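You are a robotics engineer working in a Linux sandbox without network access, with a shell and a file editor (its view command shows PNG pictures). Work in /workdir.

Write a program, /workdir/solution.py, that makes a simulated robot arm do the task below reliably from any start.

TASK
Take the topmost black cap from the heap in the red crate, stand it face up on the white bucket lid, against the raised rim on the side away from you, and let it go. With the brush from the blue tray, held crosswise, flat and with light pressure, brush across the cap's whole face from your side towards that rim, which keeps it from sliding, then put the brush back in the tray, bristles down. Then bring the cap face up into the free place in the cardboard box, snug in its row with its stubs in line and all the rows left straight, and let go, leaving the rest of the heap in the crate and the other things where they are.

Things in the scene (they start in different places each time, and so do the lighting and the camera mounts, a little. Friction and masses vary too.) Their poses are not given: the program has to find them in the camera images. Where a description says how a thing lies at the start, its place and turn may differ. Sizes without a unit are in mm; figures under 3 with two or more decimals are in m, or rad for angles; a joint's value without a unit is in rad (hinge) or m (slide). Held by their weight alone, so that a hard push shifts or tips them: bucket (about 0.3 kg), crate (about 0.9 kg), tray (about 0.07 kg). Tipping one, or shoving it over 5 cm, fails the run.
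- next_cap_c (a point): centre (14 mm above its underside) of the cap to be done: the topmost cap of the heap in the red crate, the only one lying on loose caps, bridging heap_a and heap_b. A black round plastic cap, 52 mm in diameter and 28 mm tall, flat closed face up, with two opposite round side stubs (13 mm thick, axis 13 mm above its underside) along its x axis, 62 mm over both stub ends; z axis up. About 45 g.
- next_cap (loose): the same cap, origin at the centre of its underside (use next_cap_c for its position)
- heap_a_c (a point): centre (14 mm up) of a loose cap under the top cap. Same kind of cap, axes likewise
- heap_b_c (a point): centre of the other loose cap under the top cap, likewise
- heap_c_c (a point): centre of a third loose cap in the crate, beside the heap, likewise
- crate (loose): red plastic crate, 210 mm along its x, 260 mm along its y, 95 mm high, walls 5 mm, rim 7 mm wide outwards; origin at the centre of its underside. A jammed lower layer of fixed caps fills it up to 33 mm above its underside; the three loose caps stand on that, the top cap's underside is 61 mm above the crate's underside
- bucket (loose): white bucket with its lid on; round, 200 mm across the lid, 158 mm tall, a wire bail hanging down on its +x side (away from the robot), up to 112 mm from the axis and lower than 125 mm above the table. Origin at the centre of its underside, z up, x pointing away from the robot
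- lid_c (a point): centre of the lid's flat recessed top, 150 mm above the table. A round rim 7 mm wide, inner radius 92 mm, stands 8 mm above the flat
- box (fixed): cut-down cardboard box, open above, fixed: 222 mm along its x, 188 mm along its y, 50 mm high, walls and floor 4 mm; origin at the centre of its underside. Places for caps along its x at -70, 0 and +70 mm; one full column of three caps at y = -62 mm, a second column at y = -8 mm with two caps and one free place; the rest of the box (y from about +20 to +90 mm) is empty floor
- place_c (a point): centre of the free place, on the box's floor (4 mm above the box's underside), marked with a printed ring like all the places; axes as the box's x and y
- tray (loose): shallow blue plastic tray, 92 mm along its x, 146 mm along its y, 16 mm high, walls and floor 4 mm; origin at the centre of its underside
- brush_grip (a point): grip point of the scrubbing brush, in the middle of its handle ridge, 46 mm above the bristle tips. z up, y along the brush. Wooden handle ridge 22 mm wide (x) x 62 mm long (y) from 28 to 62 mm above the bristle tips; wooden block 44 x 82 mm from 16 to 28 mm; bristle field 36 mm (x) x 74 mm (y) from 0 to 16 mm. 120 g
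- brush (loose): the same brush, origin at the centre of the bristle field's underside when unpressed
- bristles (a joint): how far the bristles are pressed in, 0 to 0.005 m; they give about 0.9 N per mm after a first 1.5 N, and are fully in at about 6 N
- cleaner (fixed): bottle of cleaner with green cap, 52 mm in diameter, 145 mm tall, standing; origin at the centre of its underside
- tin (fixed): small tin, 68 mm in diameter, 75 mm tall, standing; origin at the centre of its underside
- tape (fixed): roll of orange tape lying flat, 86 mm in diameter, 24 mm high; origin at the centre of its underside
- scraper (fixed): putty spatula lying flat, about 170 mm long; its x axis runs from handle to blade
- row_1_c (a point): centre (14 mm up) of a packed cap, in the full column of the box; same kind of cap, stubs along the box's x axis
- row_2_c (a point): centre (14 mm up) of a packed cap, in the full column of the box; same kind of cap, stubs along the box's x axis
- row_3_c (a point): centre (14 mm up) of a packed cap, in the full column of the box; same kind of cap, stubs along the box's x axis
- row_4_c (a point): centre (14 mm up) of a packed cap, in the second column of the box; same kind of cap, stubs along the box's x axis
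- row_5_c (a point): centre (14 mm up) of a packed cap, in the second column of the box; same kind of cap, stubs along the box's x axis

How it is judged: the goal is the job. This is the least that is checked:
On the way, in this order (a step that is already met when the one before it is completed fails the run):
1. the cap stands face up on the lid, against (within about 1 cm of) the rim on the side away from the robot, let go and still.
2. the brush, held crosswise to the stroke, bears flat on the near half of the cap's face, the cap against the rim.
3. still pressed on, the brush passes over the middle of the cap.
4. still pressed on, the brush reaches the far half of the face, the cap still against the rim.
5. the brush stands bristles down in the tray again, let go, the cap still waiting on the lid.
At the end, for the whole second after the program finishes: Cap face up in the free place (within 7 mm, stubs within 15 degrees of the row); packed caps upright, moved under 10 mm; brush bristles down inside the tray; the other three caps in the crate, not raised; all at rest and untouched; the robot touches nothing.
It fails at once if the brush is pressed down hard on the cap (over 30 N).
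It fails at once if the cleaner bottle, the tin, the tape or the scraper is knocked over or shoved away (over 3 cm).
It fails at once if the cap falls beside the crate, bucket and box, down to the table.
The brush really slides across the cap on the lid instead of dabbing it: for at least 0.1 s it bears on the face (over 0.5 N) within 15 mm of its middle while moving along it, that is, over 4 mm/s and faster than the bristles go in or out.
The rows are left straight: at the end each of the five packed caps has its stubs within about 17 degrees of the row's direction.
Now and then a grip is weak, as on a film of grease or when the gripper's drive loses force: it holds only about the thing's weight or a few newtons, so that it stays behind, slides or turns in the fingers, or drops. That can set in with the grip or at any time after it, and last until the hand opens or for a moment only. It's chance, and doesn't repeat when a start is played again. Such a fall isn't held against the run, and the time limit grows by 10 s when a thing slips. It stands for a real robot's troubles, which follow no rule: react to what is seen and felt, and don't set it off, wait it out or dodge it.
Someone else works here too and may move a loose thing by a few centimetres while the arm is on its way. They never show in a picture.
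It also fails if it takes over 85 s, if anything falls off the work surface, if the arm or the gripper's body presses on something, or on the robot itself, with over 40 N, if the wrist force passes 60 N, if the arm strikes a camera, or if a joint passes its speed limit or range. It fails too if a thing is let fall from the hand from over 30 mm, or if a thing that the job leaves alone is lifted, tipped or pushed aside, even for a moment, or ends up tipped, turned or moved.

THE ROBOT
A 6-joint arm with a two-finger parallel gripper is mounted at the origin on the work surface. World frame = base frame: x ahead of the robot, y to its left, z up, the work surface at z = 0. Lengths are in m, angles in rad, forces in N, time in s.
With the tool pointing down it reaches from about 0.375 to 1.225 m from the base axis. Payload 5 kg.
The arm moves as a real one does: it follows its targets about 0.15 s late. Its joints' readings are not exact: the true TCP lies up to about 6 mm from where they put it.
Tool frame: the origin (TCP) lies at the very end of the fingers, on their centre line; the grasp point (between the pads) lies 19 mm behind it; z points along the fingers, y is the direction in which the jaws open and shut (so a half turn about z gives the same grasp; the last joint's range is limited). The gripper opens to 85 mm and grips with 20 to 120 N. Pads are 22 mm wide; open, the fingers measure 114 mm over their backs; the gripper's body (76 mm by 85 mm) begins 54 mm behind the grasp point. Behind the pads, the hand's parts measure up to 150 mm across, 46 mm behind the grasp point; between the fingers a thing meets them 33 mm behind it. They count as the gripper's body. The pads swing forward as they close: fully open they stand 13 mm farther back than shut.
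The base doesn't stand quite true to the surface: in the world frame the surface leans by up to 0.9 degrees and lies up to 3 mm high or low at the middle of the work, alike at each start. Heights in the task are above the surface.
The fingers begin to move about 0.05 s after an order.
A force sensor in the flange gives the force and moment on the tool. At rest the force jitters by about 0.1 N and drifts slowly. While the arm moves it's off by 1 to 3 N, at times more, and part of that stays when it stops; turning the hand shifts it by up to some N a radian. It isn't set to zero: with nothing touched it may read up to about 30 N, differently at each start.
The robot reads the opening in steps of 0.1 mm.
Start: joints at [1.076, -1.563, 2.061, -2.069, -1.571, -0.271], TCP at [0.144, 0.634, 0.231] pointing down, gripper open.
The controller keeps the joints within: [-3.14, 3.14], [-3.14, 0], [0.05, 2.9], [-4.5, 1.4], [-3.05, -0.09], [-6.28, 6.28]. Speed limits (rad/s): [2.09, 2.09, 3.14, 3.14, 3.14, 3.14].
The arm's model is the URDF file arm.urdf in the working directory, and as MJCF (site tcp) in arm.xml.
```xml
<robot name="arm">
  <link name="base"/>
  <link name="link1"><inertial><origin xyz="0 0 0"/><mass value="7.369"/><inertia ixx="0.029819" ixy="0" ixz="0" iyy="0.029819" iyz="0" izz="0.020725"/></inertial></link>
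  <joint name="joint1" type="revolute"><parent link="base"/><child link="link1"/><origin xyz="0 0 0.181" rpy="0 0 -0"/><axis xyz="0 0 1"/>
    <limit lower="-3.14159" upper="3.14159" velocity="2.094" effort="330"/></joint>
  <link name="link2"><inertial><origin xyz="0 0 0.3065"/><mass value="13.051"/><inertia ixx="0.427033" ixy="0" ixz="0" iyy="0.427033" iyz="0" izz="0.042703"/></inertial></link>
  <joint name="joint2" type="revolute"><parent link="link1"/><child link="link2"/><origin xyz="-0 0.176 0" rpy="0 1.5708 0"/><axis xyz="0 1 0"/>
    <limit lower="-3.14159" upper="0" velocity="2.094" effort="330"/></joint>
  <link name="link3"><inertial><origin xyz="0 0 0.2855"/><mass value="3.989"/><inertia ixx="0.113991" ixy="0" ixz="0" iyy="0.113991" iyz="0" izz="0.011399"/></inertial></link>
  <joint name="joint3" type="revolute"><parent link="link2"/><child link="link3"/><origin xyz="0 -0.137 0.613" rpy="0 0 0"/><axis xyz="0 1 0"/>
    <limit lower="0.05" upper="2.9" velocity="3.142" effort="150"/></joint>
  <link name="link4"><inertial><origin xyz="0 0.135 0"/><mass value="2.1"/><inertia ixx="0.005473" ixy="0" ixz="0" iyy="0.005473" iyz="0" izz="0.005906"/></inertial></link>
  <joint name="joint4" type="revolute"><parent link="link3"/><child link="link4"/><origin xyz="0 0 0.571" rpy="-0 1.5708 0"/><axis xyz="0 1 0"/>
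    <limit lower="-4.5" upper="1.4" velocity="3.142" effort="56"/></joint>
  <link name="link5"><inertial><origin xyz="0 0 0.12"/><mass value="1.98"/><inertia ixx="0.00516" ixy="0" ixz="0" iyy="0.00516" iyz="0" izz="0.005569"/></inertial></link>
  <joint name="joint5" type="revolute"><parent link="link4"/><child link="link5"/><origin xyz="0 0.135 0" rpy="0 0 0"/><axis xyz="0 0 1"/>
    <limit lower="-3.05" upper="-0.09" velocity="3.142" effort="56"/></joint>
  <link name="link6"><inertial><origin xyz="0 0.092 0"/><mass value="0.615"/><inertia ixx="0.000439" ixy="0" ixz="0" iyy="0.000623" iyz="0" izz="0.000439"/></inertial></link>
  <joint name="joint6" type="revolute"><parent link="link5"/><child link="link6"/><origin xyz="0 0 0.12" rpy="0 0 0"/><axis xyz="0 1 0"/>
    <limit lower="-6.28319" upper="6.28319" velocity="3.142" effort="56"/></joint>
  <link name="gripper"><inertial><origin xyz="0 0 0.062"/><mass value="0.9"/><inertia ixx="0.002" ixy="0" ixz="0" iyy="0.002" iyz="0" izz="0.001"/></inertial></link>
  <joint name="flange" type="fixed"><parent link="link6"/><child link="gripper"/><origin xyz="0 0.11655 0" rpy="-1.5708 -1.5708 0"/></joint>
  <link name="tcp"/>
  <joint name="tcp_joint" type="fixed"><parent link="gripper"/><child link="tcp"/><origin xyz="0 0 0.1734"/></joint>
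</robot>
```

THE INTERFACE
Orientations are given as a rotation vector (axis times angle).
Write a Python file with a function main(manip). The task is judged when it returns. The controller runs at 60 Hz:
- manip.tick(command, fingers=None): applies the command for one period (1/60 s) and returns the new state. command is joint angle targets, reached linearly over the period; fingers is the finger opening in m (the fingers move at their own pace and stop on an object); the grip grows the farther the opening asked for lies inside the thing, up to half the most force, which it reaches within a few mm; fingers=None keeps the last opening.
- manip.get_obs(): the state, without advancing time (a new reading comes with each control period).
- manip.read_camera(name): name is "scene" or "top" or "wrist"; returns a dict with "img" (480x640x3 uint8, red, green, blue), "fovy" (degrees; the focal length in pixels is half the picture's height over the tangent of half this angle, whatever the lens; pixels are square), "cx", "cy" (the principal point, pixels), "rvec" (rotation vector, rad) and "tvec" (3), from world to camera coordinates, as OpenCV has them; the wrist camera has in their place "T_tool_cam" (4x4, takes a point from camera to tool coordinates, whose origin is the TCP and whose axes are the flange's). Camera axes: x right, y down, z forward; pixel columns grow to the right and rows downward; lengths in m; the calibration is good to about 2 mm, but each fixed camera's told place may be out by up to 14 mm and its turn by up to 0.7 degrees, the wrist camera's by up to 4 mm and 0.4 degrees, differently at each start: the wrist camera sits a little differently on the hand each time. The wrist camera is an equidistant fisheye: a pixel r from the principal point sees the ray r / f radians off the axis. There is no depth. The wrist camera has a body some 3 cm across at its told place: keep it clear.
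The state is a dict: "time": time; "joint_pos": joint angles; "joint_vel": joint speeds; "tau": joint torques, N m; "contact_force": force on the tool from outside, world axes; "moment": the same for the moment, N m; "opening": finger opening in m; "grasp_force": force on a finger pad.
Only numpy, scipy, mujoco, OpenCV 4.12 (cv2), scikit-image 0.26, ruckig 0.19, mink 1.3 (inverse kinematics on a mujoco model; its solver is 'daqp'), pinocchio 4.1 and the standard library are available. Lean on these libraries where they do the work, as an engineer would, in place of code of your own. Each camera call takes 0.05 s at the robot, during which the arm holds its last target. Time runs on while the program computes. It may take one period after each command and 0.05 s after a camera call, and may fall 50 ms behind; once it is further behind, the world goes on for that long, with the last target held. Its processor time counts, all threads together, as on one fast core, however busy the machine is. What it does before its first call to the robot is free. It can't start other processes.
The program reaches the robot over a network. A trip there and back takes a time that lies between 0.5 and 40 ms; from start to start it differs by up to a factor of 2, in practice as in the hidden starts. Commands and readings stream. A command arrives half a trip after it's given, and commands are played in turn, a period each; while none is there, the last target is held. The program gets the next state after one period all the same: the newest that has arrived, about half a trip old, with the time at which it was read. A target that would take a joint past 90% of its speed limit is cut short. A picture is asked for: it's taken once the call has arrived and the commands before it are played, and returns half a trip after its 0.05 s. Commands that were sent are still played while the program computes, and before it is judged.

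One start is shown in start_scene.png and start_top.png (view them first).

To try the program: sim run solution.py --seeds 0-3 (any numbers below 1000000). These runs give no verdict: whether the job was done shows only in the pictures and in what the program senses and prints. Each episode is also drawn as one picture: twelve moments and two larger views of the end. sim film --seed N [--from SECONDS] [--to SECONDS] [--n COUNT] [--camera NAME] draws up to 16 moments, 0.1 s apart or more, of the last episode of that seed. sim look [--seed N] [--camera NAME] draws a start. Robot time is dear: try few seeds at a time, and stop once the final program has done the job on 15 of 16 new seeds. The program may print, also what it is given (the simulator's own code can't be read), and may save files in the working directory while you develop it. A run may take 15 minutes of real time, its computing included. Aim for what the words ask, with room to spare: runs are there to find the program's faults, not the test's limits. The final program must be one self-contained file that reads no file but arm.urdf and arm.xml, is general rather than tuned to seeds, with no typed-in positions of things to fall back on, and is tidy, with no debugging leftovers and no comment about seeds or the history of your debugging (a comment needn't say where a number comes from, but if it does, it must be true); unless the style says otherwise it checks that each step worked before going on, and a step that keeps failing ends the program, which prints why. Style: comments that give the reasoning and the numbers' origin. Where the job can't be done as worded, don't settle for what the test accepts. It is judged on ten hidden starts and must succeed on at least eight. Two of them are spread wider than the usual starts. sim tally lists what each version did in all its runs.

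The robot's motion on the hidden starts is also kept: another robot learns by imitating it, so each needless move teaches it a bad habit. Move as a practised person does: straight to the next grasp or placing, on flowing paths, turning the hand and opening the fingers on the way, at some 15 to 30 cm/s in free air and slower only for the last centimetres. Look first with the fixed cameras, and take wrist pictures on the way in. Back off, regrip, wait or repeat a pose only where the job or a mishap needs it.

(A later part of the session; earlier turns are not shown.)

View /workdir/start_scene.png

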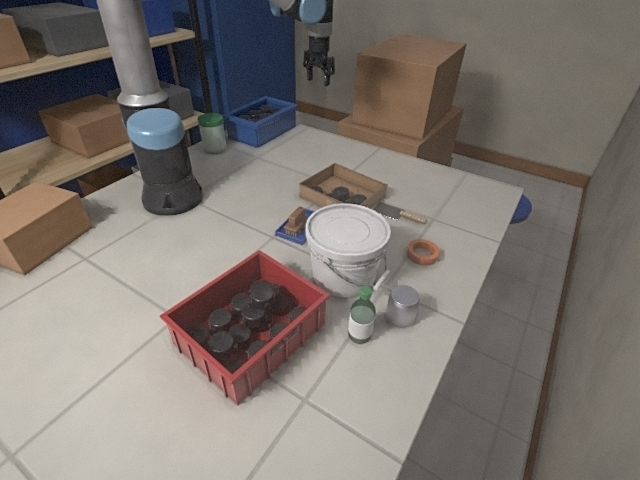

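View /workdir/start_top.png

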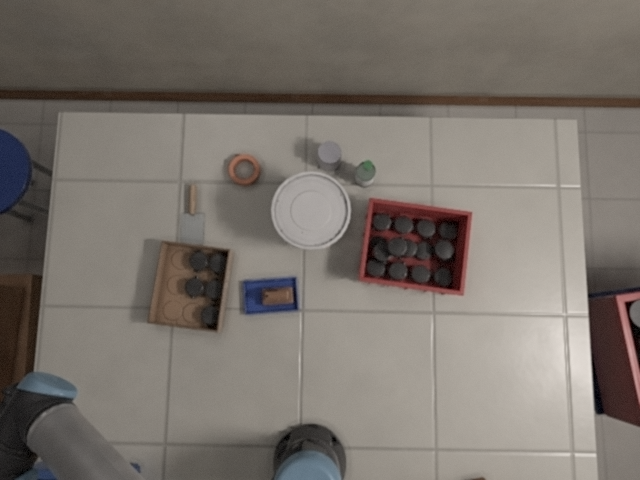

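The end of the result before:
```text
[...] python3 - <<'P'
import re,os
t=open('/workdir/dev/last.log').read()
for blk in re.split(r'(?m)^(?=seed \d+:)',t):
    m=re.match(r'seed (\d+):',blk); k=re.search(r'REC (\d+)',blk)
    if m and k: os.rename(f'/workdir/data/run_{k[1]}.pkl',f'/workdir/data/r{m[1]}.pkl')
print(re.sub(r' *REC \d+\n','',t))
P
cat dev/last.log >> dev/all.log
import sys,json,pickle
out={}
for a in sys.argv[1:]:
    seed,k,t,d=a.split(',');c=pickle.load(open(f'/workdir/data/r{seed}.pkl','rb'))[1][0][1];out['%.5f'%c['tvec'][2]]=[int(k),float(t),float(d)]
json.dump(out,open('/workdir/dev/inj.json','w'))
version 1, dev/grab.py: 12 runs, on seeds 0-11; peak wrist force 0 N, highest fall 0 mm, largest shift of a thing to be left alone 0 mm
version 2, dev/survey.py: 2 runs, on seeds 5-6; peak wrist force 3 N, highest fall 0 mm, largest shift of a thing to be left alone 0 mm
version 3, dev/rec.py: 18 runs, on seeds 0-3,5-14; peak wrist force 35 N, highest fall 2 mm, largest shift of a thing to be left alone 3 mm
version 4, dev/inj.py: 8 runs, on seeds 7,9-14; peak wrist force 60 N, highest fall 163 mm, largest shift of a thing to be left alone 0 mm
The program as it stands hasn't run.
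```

```bash
cd /workdir && cat -n solution.py | sed -n 1000,1200p; cat dev/show.py; cat dev/o.txt | cut -c1-150 | head -150
```

```bash
cd /workdir && python3 dev/show.py 7 11 25; ls pics | head -50
```

View /workdir/pics/w.png

```text
  1000	            if arm.force()[2] - free[2] > (threshold if arm.clock > arrival else 5):  # braking upsets the reading
  1001	                arm.cancel(creep)
  1002	                if arm.actual[2] > planned[2] + 17 * MM:  # more than a slide in the fingers could explain
  1003	                    arm.back_off()
  1004	                    raise Mishap("it touched down too early")
  1005	                return free
  1006	        arm.back_off()
  1007	        raise Mishap("there was nothing to set it on")
  1008	
  1009	    def set_down(self, aim, see, hover, threshold, shy=pose(), loose=True):
  1010	        """Stand the held thing at its goal. If that is loose, make sure it is still there before letting go."""
  1011	        arm = self.arm
  1012	        self.lower(aim, see, hover, threshold, shy, watch=loose)
  1013	        arm.origin[2] += arm.actual[2] - arm.goal[2]  # stop pressing
  1014	        arm.run_to(arm.end)
  1015	        held = self.held
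  1016	        if loose and see(self.look()) and apart(compose(arm.goal, held), compose(aim(), self.held)) > 4.5 * MM:
  1017	            arm.back_off()
  1018	            raise Mishap("it touched down beside its place")
  1019	
  1020	    def let_go(self, opening, rise, look_after):
  1021	        """Open, rise, and see on the way where the thing was left."""
  1022	        arm, thing = self.arm, self.holding
  1023	        thing.pose, self.holding = self.settled(compose(arm.goal, self.held)), None
  1024	        arm.open(opening)
  1025	        arm.run_to(arm.move(pose(*arm.goal[:4]) + UP * rise, FAST if rise > 80 * MM else 0.15).start + look_after)
  1026	        if not self.see(thing, self.look()):
  1027	            self.find(thing)
  1028	
  1029	    # -- the steps
  1030	
  1031	    def stand_cap(self):
  1032	        # Up to 30 degrees from square to the stubs, the 22 mm pads keep well clear of them.
  1033	        self.pick(self.cap, [self.cap.grip(angle) for angle in spread(30, 5)])
  1034	
  1035	        def aim():  # the bucket's x, away from the robot, is the world's; stubs along the rim let the body touch it
  1036	            return min(self.hands_for(self.lid + pose(AT_RIM, 0, LID_Z, np.pi / 2)), key=self.turning)
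  1037	        self.set_down(aim, self.see_lid, 28 * MM, 2.0, shy=pose(-3 * MM))
  1038	        self.let_go(64 * MM, 40 * MM, 0.25)
  1039	        if not self.cap_at_rim():
  1040	            raise Mishap("the cap does not stand against the rim")
  1041	
  1042	    def brush_cap(self):
  1043	        """One stroke, from 22 mm before the cap's centre to 21 mm beyond it.
  1044	
  1045	        The 36 mm of bristles thus sweep the whole face, while the brush's middle stays over it."""
  1046	        arm = self.arm
  1047	        self.pick(self.brush, self.brush.grips)
  1048	
  1049	        def aim():
  1050	            return min(self.hands_for(pose(*self.cap.pose[:3]) + pose(-22 * MM, 0, CAP_H)), key=self.turning)
  1051	
  1052	        def see(view):
  1053	            if not self.see_lid(view):
  1054	                return False
  1055	            cap, score = view.scan(view.rgb, CAP_TOP, self.cap.pose, 45 * MM, 1 * MM, 2)
  1056	            if score > 0.7 and self.cap.is_black(view, cap):  # else the brush hides it, and it goes with the lid
  1057	                self.cap.pose = cap
  1058	            if not self.cap_at_rim(7 * MM):
  1059	                arm.halt()
  1060	                raise Mishap("the cap has left the rim")
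  1061	            return True
  1062	        free = self.lower(aim, see, 18 * MM, 1.0)  # the bristles answer with 1.5 N at once
  1063	        lowest, loads = arm.goal[2] - 12 * MM, []
  1064	        stroke = arm.add(Leg(pose(43 * MM), arm.clock + 0.1, STROKE, ramp=0.2))
  1065	        while arm.clock < stroke.end:
  1066	            loads.append(arm.force()[2] - free[2])
  1067	            # 3 mm/s per N on 0.9 N/mm settles in 0.4 s, slowly enough for the arm's lag of 0.15 s.
  1068	            arm.origin[2] = max(arm.origin[2] + np.clip(3 * MM * (loads[-1] - PRESS), -CREEP, CREEP) * DT, lowest)
  1069	            arm.step()
  1070	        arm.move(arm.goal + UP * 22 * MM, 0.15)
  1071	        if np.percentile(loads, 10) < 1:
  1072	            raise Mishap("the brush did not bear on the cap all the way")
  1073	        self.brushed = True
  1074	
  1075	    def return_brush(self):
  1076	        self.pick(self.brush, self.brush.grips)
  1077	        self.set_down(lambda: self.easiest(self.hands_for(self.tray + UP * FLOOR), 44 * MM), self.see_tray,
  1078	                      35 * MM, 1.0)
  1079	        self.let_go(44 * MM, self.cap.pose[2] + CAP_H + 30 * MM - self.arm.goal[2], 0.25)
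  1080	        if not self.brush_in_tray():
  1081	            raise Mishap("the brush does not stand in the tray")
  1082	
  1083	    def pack_cap(self):
  1084	        """There is 2 mm between the rows and 8 mm between stubs, so the fingers go in on a diagonal.
  1085	
  1086	        With the jaws at 47 degrees to the row and the cap 5 mm off the pads' middle, one finger stands
  1087	        in the gap between two neighbours and the other on the empty side, 3 mm or more from caps and
  1088	        walls. At an end place only the diagonal that leads from the middle of the full row will do."""
  1089	        self.pick(self.cap, [self.cap.grip(-43 * side, 5 * MM) for side in (1, -1) if side * self.place_x >= 0])
  1090	
  1091	        def aim():  # the camera goes on the empty side
  1092	            hands = self.hands_for(compose(self.box, pose(self.place_x, ROW_Y, FLOOR)))
  1093	            return max(hands, key=lambda hand: np.sin(hand[3] - self.box[3]))
  1094	        self.set_down(aim, self.see_box, 45 * MM, 2.0, shy=pose(*2 * MM * turn(self.box)[:2, 1]), loose=False)
  1095	        self.let_go(57 * MM, 70 * MM, 0.75)
  1096	        error = relative(self.box, self.cap.pose) - pose(self.place_x, ROW_Y)
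  1097	        if np.linalg.norm(error[:2]) > 5 * MM or abs(wrap(error[3], np.pi)) > np.radians(10):
  1098	            raise Mishap("the cap is not in line with its row")
  1099	        self.arm.run_to(self.arm.end + 0.1)
  1100	        self.packed = True
  1101	
  1102	    def next_step(self):
  1103	        if self.brushed:
  1104	            return self.pack_cap if self.brush_in_tray() else self.return_brush
  1105	        if self.cap_at_rim():
  1106	            return self.brush_cap
  1107	        return self.return_brush if self.holding is self.brush else self.stand_cap
  1108	
  1109	    def run(self):
  1110	        self.survey()
  1111	        failures = Counter()
  1112	        while not self.packed:
  1113	            step = self.next_step()
  1114	            try:
  1115	                step()
  1116	                print(f"{step.__name__}: done")
  1117	            except Mishap as mishap:
  1118	                print(f"{step.__name__}: {mishap}")
  1119	                failures[step] += 1
  1120	                if failures[step] == TRIES:
  1121	                    raise GiveUp(f"{step.__name__} failed {TRIES} times") from mishap
  1122	                if self.holding and not self.arm.gripping:
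  1123	                    thing, self.holding = self.holding, None
  1124	                    thing.pose = self.settled(at_height(self.arm.lost_at, 0))
  1125	                    self.find(thing)
  1126	
  1127	
  1128	def main(manip):
  1129	    try:
  1130	        Job(manip).run()
  1131	    except GiveUp as reason:
  1132	        print("stopped:", reason)
import sys,pickle;sys.path.insert(0,'/workdir');sys.path.insert(0,'/workdir/dev')
from solution import *
from plot import plot
from t1 import M,draw
def load(seed): return pickle.load(open(f'/workdir/data/r{seed}.pkl','rb'))
def arm0(log): return Arm(M({'obs':log[0][2]}))
def view(p):
    v=View.wrist(p[1],*p[3]); v.hide(hand_body(p[2]['opening']),p[3][0]); return v
if __name__=='__main__':
    log,pics=load(sys.argv[1]); t0,t1=(float(a) for a in sys.argv[2:4]) if len(sys.argv)>2 else (0,1e3)
    A=arm0(log); log=[l for l in log if t0<=l[2]['time']<=t1]
    t=np.array([l[2]['time'] for l in log]);P=np.array([A.forward(l[2]['joint_pos']) for l in log]);C=np.array([A.forward(l[0]) for l in log]);F=np.array([l[2]['contact_force'] for l in log])
    V=np.gradient(P[:,:3],axis=0)/np.maximum(np.gradient(t),1e-3)[:,None]
    plot('/workdir/pics/p.png',t,[('vel',np.c_[V,np.linalg.norm(V,axis=1)]),('z',np.c_[P[:,2],C[:,2]]),('F',np.clip(F-F[0],-12,12)),('open',[(l[2]['opening']*1e3,l[2]['grasp_force']) for l in log])])
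    ims=[]
    for p in pics[3:]:
        if t0<=p[2]['time']<=t1:
            im=p[1]['img'][...,::-1].copy();cv2.putText(im,'%.1f %s'%(p[2]['time'],p[4]),(5,20),0,.7,(0,255,255),2);ims.append(cv2.resize(im,None,fx=.75,fy=.75,interpolation=cv2.INTER_AREA))
    if ims:
        ims+=[ims[0]*0]*(-len(ims)%4)
        cv2.imwrite('/workdir/pics/w.png',np.vstack([np.hstack(ims[i:i+4]) for i in range(0,len(ims),4)]))
seed 7: ran (25.02 s, 0.57 s of it while the program computed)
  peaks (forces smoothed over 0.04 s; joint_speed as a share of its limit): {'wrist_N': 10.81, 'joint_speed': 0.41}
  printed:
    INJECT [2, 1.0, 0.3]
      0.0   . locate_rim [429.6, -253.4, 0.0, -9.4] 1.0
      0.0   . locate_rim [474.7, 235.9, 0.0, -0.3] 0.81
      0.0   . locate_tray [426.7, 1.0, 0.0, -4.4] 1.0
      0.0   . brush [430.0, -3.6, 4.0, -3.7]
      0.0   . locate_lid [683.2, -87.0, 0.0, 0.0] 1.0
      0.0   . locate_rim [419.8, -241.8, 0.0, -10.1] 0.91
      0.0   . cap None
      3.7   . locate_rim [431.7, -252.0, 0.2, -8.7] 1.0
      3.8   . cap [466.6, -199.1, 61.2, 45.7]
      4.2   . locate_rim [431.9, -249.9, -2.0, -8.6] 1.0
      4.3   . cap [465.7, -197.9, 59.0, 45.8]
      6.6   . held [-1.0, 0.0, 0.0, 0.0] False
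      6.7   . locate_lid [685.9, -80.1, -1.2, 0.0] 0.89
      7.1   . held [-1.0, 0.0, 0.0, 0.0] False
      7.2   . locate_lid [685.3, -82.0, -0.7, 0.0] 0.84
      7.6   . held [-1.0, 0.0, 0.0, 0.0] False
      7.7   . locate_lid [685.2, -82.2, -1.0, 0.0] 0.76
      8.5 touch -1.52
      8.5   . held [-1.0, 0.0, 0.0, 0.0] False
      8.6   . locate_lid [686.0, -82.1, -1.4, 0.0] 0.85
      9.1   . locate_lid [686.4, -82.3, -0.6, 0.0] 0.77
      9.2   . cap [750.0, -80.6, 149.4, 90.0]
      9.2 gap [63.6, 1.6, 150.0, 90.0]
      9.2 stand_cap: done
     10.6   . locate_tray [424.9, 7.6, -0.6, -3.7] 1.0
     10.7   . brush [428.4, 2.8, 3.4, -2.9]
     11.1   . locate_tray [427.1, 7.5, -0.6, -3.6] 1.0
     11.2   . brush [430.6, 2.9, 3.4, -2.7]
     13.8 brush_cap: it slipped out of the fingers
     14.8   . brush [439.2, -17.1, 3.4, -9.1]
     14.8   . brush None
     14.8   . brush None
     14.8   . brush None
     14.8   . brush None
     14.8 search [439.2, -17.1, 3.4, -9.1]
     15.7   . locate_tray [424.9, 7.1, -0.6, -4.3] 0.97
     15.8   . brush [443.1, -15.9, 3.4, -4.1]
     16.2   . locate_tray [425.2, 7.3, -0.6, -4.2] 0.92
     16.3   . brush None
     16.9   . locate_tray [425.2, 7.2, -0.6, -4.2] 0.92
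     16.9   . brush None
     17.5   . locate_tray [425.2, 7.3, -0.6, -4.2] 0.92
     17.6   . brush None
     18.9   . brush None
     18.9   . brush None
     18.9   . brush None
     18.9 search None
     20.3   . brush None
     20.3   . brush None
     20.3   . brush None
     20.3   . brush None
     20.3   . brush None
     20.3   . brush None
     20.3 search None
     23.4   . brush None
     23.4   . brush None
     23.4   . brush None
     23.4   . brush None
     23.4   . brush None
     23.4   . brush None
     23.4   . brush None
     23.4   . brush None
     23.4   . brush None
     23.4   . brush None
     23.4   . brush None
     23.4   . brush None
     23.4   . brush None
     23.4   . brush None
     23.4   . brush None
     23.4   . brush None
     23.4   . brush None
     23.4   . brush None
     23.4 search None
     23.4 stopped: the brush does not stand upright anywhere near where it was lost
seed 9: ran (11.7 s)
  peaks (forces smoothed over 0.04 s; joint_speed as a share of its limit): {'wrist_N': 20.95, 'joint_speed': 0.36}; upsets: ['bucket was moved 22 mm 
  printed:
    INJECT [2, 5.4, 0.3]
      0.0   . locate_rim [546.5, -254.8, 0.0, 6.6] 0.97
      0.0   . locate_rim [447.4, 429.9, 0.0, 3.8] 0.63
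      0.0   . locate_tray [517.3, 18.3, 0.0, -4.3] 1.0
      0.0   . brush [518.2, 3.1, 4.0, -7.8]
      0.0   . locate_lid [700.6, -11.6, 0.0, 0.0] 0.98
      0.0   . locate_rim [524.5, -254.2, 0.0, 7.1] 0.98
      0.0   . cap [556.5, -205.2, 61.0, 15.0]
      3.9   . locate_rim [539.6, -261.3, 0.6, 7.8] 0.99
      4.0   . cap [573.5, -210.7, 61.6, 10.2]
      4.3   . locate_rim [537.8, -259.1, 0.3, 7.7] 1.0
      4.5   . cap [572.4, -208.4, 61.3, 10.1]
      6.7   . held [-1.0, 0.0, 0.0, 0.0] False
      6.8   . locate_lid [689.3, -9.1, -0.4, 0.0] 0.91
      7.2   . held [-1.5, 0.5, 0.0, 0.0] False
      7.3   . locate_lid [689.0, -10.9, -0.9, 0.0] 0.72
      7.7   . held [-1.5, 0.0, 0.0, 1.7] False
      7.8   . locate_lid [669.9, -22.8, -1.0, 0.0] 0.65
      7.8 stand_cap: the goal has moved
      8.6   . held [-1.5, 0.5, 0.0, 1.7] False
      8.7   . locate_lid [669.7, -22.3, -0.4, 0.0] 0.73
      9.1   . held [-1.5, 0.5, 0.0, 1.7] False
      9.1   . locate_lid [669.8, -22.1, -0.9, 0.0] 0.66
      9.7 touch 1.12
      9.8   . held [-1.5, 0.5, 0.0, 0.0] False
      9.8   . locate_lid [669.7, -22.1, -1.0, 0.0] 0.64
     10.3   . locate_lid [669.4, -22.0, -1.2, 0.0] 0.61
     10.4   . cap [734.7, -23.3, 148.8, 88.3]
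     10.4 gap [65.3, -1.2, 150.0, 88.3]
     10.4 stand_cap: done
     10.4 stopped: the brush lies where the fingers have no room
seed 13: ran (10.57 s)
  peaks (forces smoothed over 0.04 s; joint_speed as a share of its limit): {'wrist_N': 12.82, 'joint_speed': 0.32}; upsets: ['bucket was moved 32 mm 
  printed:
    INJECT [3, 1.1, 0.25]
      0.0   . locate_rim [521.7, -246.7, 0.0, 2.1] 0.97
      0.0   . locate_rim [573.5, 373.8, 0.0, -9.2] 0.75
      0.0   . locate_tray [458.1, -13.1, 0.0, 1.9] 1.0
      0.0   . brush [453.9, -9.9, 4.0, -3.2]
      0.0   . locate_lid [631.7, 80.1, 0.0, 0.0] 1.0
      0.0   . locate_rim [505.8, -253.4, 0.0, 2.2] 0.97
      0.0   . cap [470.3, -201.4, 61.0, -90.0]
      3.7   . locate_rim [513.5, -254.5, -1.7, 3.0] 0.94
      3.8   . cap [476.7, -202.6, 59.3, -89.0]
      4.2   . locate_rim [512.7, -252.7, -0.7, 3.1] 0.97
      4.3   . cap [475.3, -201.9, 60.3, -88.9]
      6.7   . held [0.5, 0.0, 0.0, 0.0] False
      6.8   . locate_lid [601.2, 47.8, -0.4, 0.0] 0.87
      7.3   . held [0.5, 0.0, 0.0, 0.0] False
      7.4   . locate_lid [602.7, 47.4, -0.2, 0.0] 0.83
      7.8   . held [0.5, 0.0, 0.0, 0.0] False
      7.9   . locate_lid [601.3, 47.4, -1.6, 0.0] 0.77
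      8.6 touch 0.5
      8.6   . held [0.5, 0.0, 0.0, 0.0] False
      8.7   . locate_lid [602.5, 47.3, -1.8, 0.0] 0.74
      9.1   . locate_lid [602.8, 47.6, -1.5, 0.0] 0.7
      9.2   . cap [667.2, 47.2, 148.5, -90.0]
      9.2 gap [64.4, -0.4, 150.0, -90.0]
      9.2 stand_cap: done
      9.2 stopped: the brush lies where the fingers have no room
seed 14: ran (34.54 s, 0.15 s of it while the program computed)
  peaks (forces smoothed over 0.04 s; joint_speed as a share of its limit): {'wrist_N': 18.46, 'joint_speed': 0.48}
  printed:
    INJECT [1, 0.75, 0.25]
      0.0   . locate_rim [515.7, -259.6, 0.0, 5.6] 0.98
      0.0   . locate_rim [540.3, 275.6, 0.0, -5.8] 0.83
      0.0   . locate_tray [495.6, -22.3, 0.0, 4.5] 1.0
      0.0   . brush [491.3, -5.6, 4.0, 4.0]
      0.0   . locate_lid [705.9, -9.1, 0.0, 0.0] 1.0
```

```text
all_scene.png
all_top.png
film_14_5.png
film_14_6.png
film_16_5.png
film_16_6.png
film_20_0.png
film_20_1.png
film_20_2.png
film_20_3.png
film_24_0.png
film_24_1.png
film_24_2.png
film_24_3.png
film_32_10.png
film_32_11.png
film_32_12.png
film_32_13.png
film_32_14.png
film_32_7.png
film_32_8.png
film_32_9.png
film_36_10.png
film_36_11.png
film_36_12.png
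film_36_13.png
film_40_13.png
film_40_14.png
film_40_7.png
film_40_9.png
look_1.png
look_2.png
look_3.png
p.png
p12.png
part_0_13.png
sv14048.png
sv14138.png
w.png
w12.png
z.png
z14048.png
z14138.png
```

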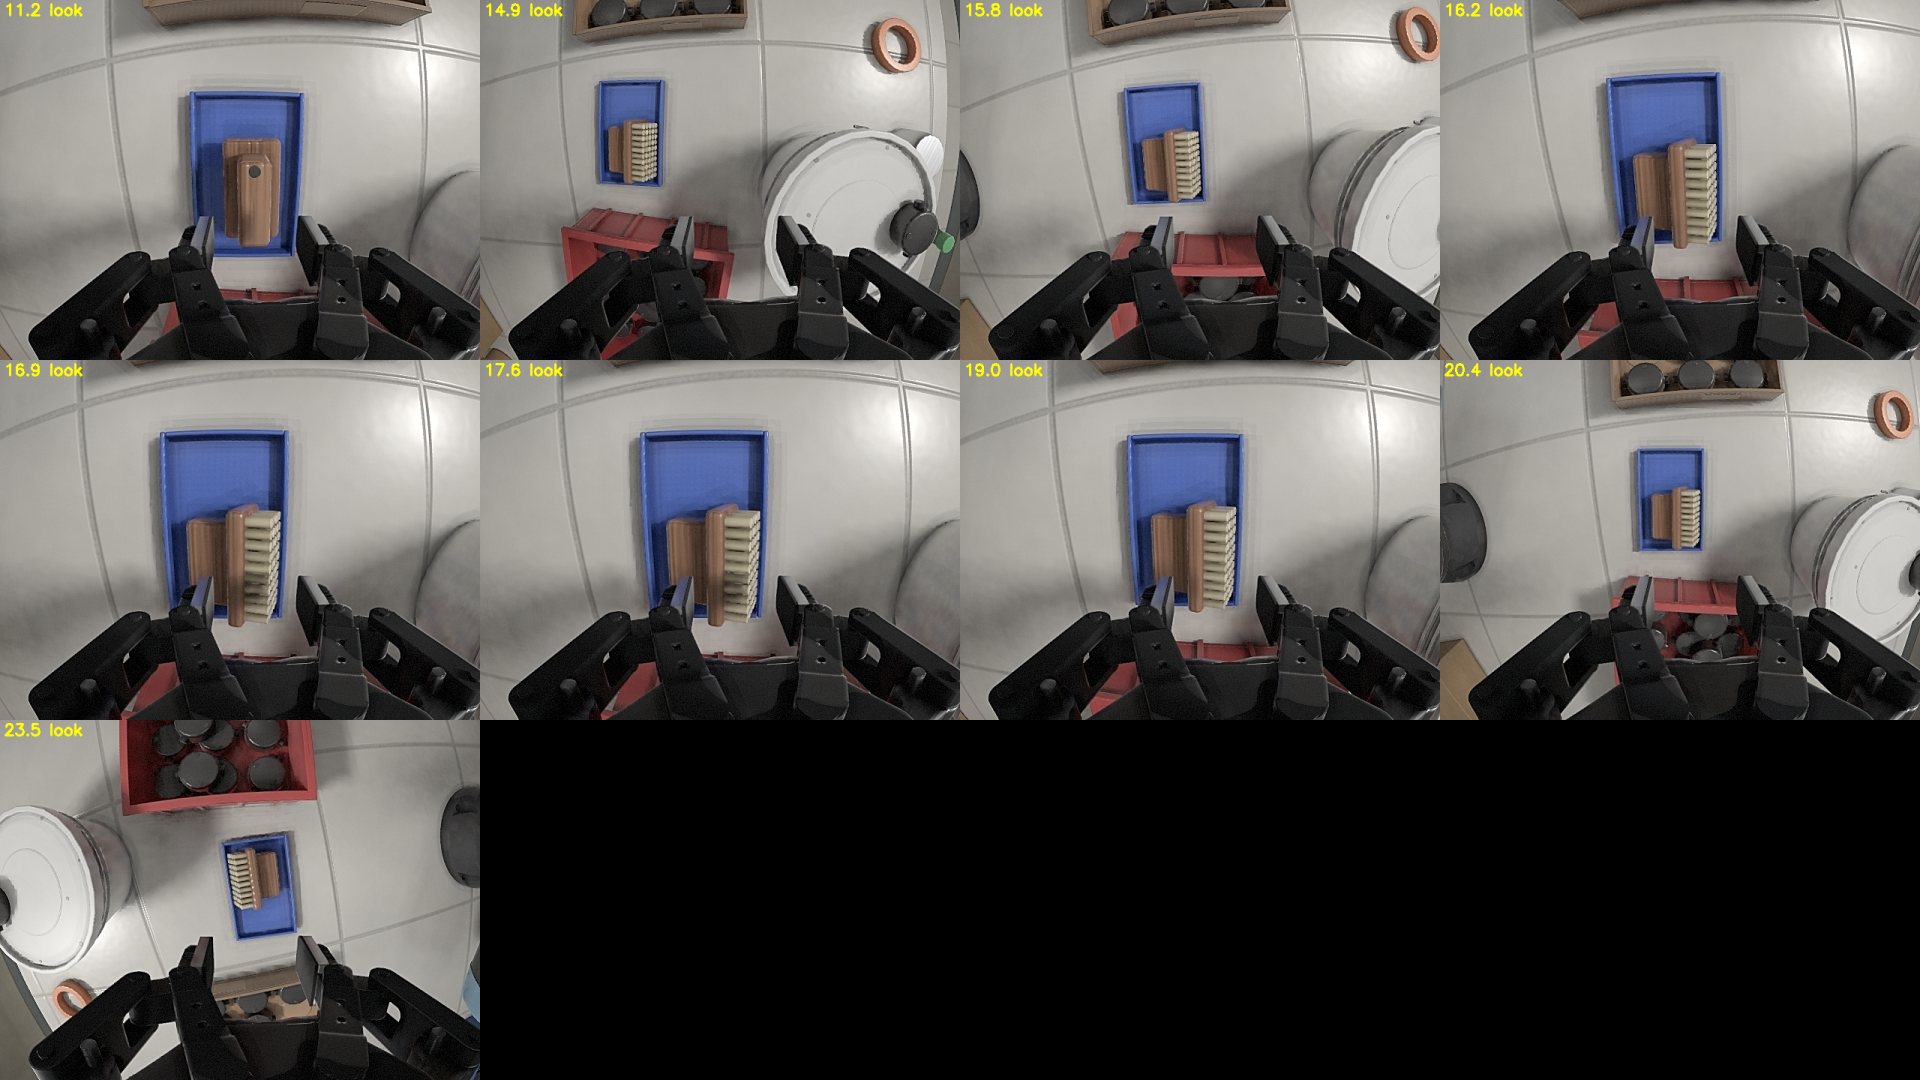

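```bash
cd /workdir && python3 - <<'P'
import re,numpy as np
t=open('dev/all.log').read()
for blk in re.split(r'(?m)^(?=seed \d+:)',t):
    m=re.match(r'seed (\d+):',blk)
    if not m: continue
    up=re.search(r"upsets: (.*)",blk)
    lids=re.findall(r'(\d+\.\d)[ .]+(?:locate_)?lid \[([^\]]*)\]',blk); br=re.findall(r'(\d+\.\d)[ .]+brush \[([^\]]*)\]',blk)
    try:
        f=lambda s:np.array(eval(s))
        b=[x for x in br if float(x[0])>5][1]; l=[x for x in lids if float(x[0])<float(b[0])][-1]
        print(m[1],np.round(f(l[1])-f(b[1]))[:2],round(np.linalg.norm((f(l[1])-f(b[1]))[:2])),up and up[1])
    except Exception as e: print(m[1],'-',up and up[1])
P
```

```bash
cd /workdir && tail -n +1 dev/all.log | grep -n -A45 '^seed 9:' | sed -n 1,60p | cut -c1-200
```

```text
5 - None
6 - None
0 [227. -27.] 228 None
1 [ 276. -169.] 324 None
2 [ -6. 200.] 200 ['bucket was moved 19 mm at 8.9 s']
3 [191.  91.] 211 ['bucket was moved 25 mm at 2.8 s']
0 [224. -27.] 226 None
1 [ 276. -168.] 323 None
2 [ -3. 199.] 199 ['bucket was moved 19 mm at 8.6 s']
3 [190.  90.] 211 ['bucket was moved 25 mm at 2.8 s']
7 [256. -85.] 270 None
8 [250.   8.] 250 ['bucket was moved 16 mm at 8.6 s']
9 [163. -24.] 165 ['bucket was moved 22 mm at 7.5 s']
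10 [ 183. -240.] 302 None
11 [236.  60.] 243 None
12 [217. 180.] 282 None
13 [161.  64.] 174 ['bucket was moved 32 mm at 2.9 s']
14 [217.  -5.] 217 None
10 [ 184. -241.] 303 None
11 [236.  60.] 243 None
12 [217. 180.] 282 None
13 [161.  64.] 173 ['bucket was moved 32 mm at 2.9 s']
7 [256. -85.] 270 None
9 - ['bucket was moved 22 mm at 7.6 s']
13 - ['bucket was moved 32 mm at 2.9 s']
14 [217.  -5.] 217 None
```

```text
626:seed 9: ran (31.3 s)
627-  peaks (forces smoothed over 0.04 s; joint_speed as a share of its limit): {'wrist_N': 18.26, 'joint_speed': 0.36}; upsets: ['bucket was moved 22 mm at 7.5 s']
628-  printed:
629-      0.0 top [546.5, -254.8, 0.0, 6.6] [578.7, -205.8, 61.0, 15.7] [447.5, 429.9, 0.0, 3.7] 0.0 [517.3, 18.3, 0.0, -4.3] [518.3, 3.0, 4.0, -7.6] [700.6, -11.6, 0.0, 0.0]
630-      3.9 crate [539.6, -261.3, 0.4, 7.8] 1.0
631-      3.9   cap [573.3, -209.3, 61.4, -167.6]
632-      4.3 crate [537.9, -259.0, -0.2, 7.8] 1.0
633-      4.3   cap [571.3, -208.8, 60.8, -169.3]
634-      6.7   held [-0.5, 0.0, 0.0, -1.7] 0.44 [0.0, 0.0, -0.0, -1.7] 0.44 
635-      6.8 lid [689.3, -9.1, -0.5, 0.0] 0.91
636-      7.2   held [-1.0, 0.0, 0.0, 0.0] 0.42 [-1.3, 0.0, -1.0, -0.1, -3.5, 2.0] 0.41 
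637-      7.3 lid [689.0, -11.1, -0.8, 0.0] 0.73
638-      7.8 touch 8.13
639-      8.2   held [-0.5, -0.5, 0.0, 0.0] 0.43 [-1.3, -0.5, -1.0, -0.1, -3.5, 2.0] 0.41 
640-      8.3 lid [669.7, -21.9, -0.9, 0.0] 0.65
641-      8.3 miss [-19.4, -11.5, -8.2, 0.0]
642-      9.0 stand_cap: it touched down beside its place
643-      9.5   held [-1.0, 0.0, 0.0, 0.0] 0.41 [-1.3, 0.0, -2.0, -0.1, -3.5, 2.0] 0.41 
644-      9.6 lid [669.9, -22.1, -0.6, 0.0] 0.71
645-     10.7 touch 0.31
646-     10.8   held [-1.0, 0.5, 0.0, 0.0] 0.42 [1.3, 0.5, 0.0, -0.1, 3.5, -2.0] 0.4 
647-     10.8 lid [669.6, -21.9, -1.1, 0.0] 0.69
648-     10.8 miss [0.2, 0.5, -0.8, 0.0]
649-     11.3 lid [669.7, -21.8, -0.8, 0.0] 0.61
650-     11.3   cap [733.7, -21.0, 149.2, -90.4]
651-     11.3   gap [64.0, 0.8, 150.0, -90.4]
652-     12.4 tray [503.3, 19.3, -0.8, -3.0] 1.0
653-     12.4   brush [505.0, 2.4, 3.2, -6.6]
654-     12.9 tray [504.4, 18.5, -0.8, -2.8] 0.92
655-     12.9   brush [506.3, 1.7, 3.2, -6.4]
656-     15.1   held [-1.0, 0.0, 0.0, 0.0] 0.74 [0.0, 0.0, 1.5, 0.0] 0.71 
657-     15.2 lid [672.2, -20.1, -1.0, 0.0] 0.76
658-     15.2   cap [63.0, -0.2, 150.0, -90.4] 0.76
659-     15.6   held [-1.0, 0.0, 0.0, 0.0] 0.75 [0.0, 0.0, 1.5, 0.0] 0.71 
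660-     15.7 lid [671.1, -21.1, -0.8, 0.0] 0.73
661-     15.7   cap [65.0, 1.8, 150.0, -90.4] 0.38
662-     16.8 touch -0.1
663-     18.2 load 1.43 2.41 2.92 3.65
664-     19.6   held [-1.0, 0.0, 0.0, 0.0] 0.78 [0.0, 0.0, 1.5, 0.0] 0.75 
665-     19.7 tray [501.7, 20.4, -0.8, -3.0] 1.0
666-     20.2   held [-0.5, 0.0, 0.0, 0.0] 0.83 [0.0, 0.0, 1.5, 0.0] 0.81 
667-     20.3 tray [504.9, 18.7, -0.8, -2.9] 0.8
668-     21.4 touch 0.11
669-     21.4   held [-1.0, 0.0, 0.0, 0.0] 0.84 [0.0, 0.0, 1.5, 0.0] 0.82 
670-     21.5 tray [504.8, 18.0, -0.8, -3.0] 1.0
671-     21.5 miss [-0.0, -0.3, -0.1, -0.0]
--
1353:seed 9: ran (11.7 s)
1354-  peaks (forces smoothed over 0.04 s; joint_speed as a share of its limit): {'wrist_N': 20.95, 'joint_speed': 0.36}; upsets: ['bucket was moved 22 mm at 7.6 s']
1355-  printed:
1356-    INJECT [2, 5.4, 0.3]
1357-      0.0   . locate_rim [546.5, -254.8, 0.0, 6.6] 0.97
1358-      0.0   . locate_rim [447.4, 429.9, 0.0, 3.8] 0.63
1359-      0.0   . locate_tray [517.3, 18.3, 0.0, -4.3] 1.0
1360-      0.0   . brush [518.2, 3.1, 4.0, -7.8]
1361-      0.0   . locate_lid [700.6, -11.6, 0.0, 0.0] 0.98
1362-      0.0   . locate_rim [524.5, -254.2, 0.0, 7.1] 0.98
1363-      0.0   . cap [556.5, -205.2, 61.0, 15.0]
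1364-      3.9   . locate_rim [539.6, -261.3, 0.6, 7.8] 0.99
1365-      4.0   . cap [573.5, -210.7, 61.6, 10.2]
```

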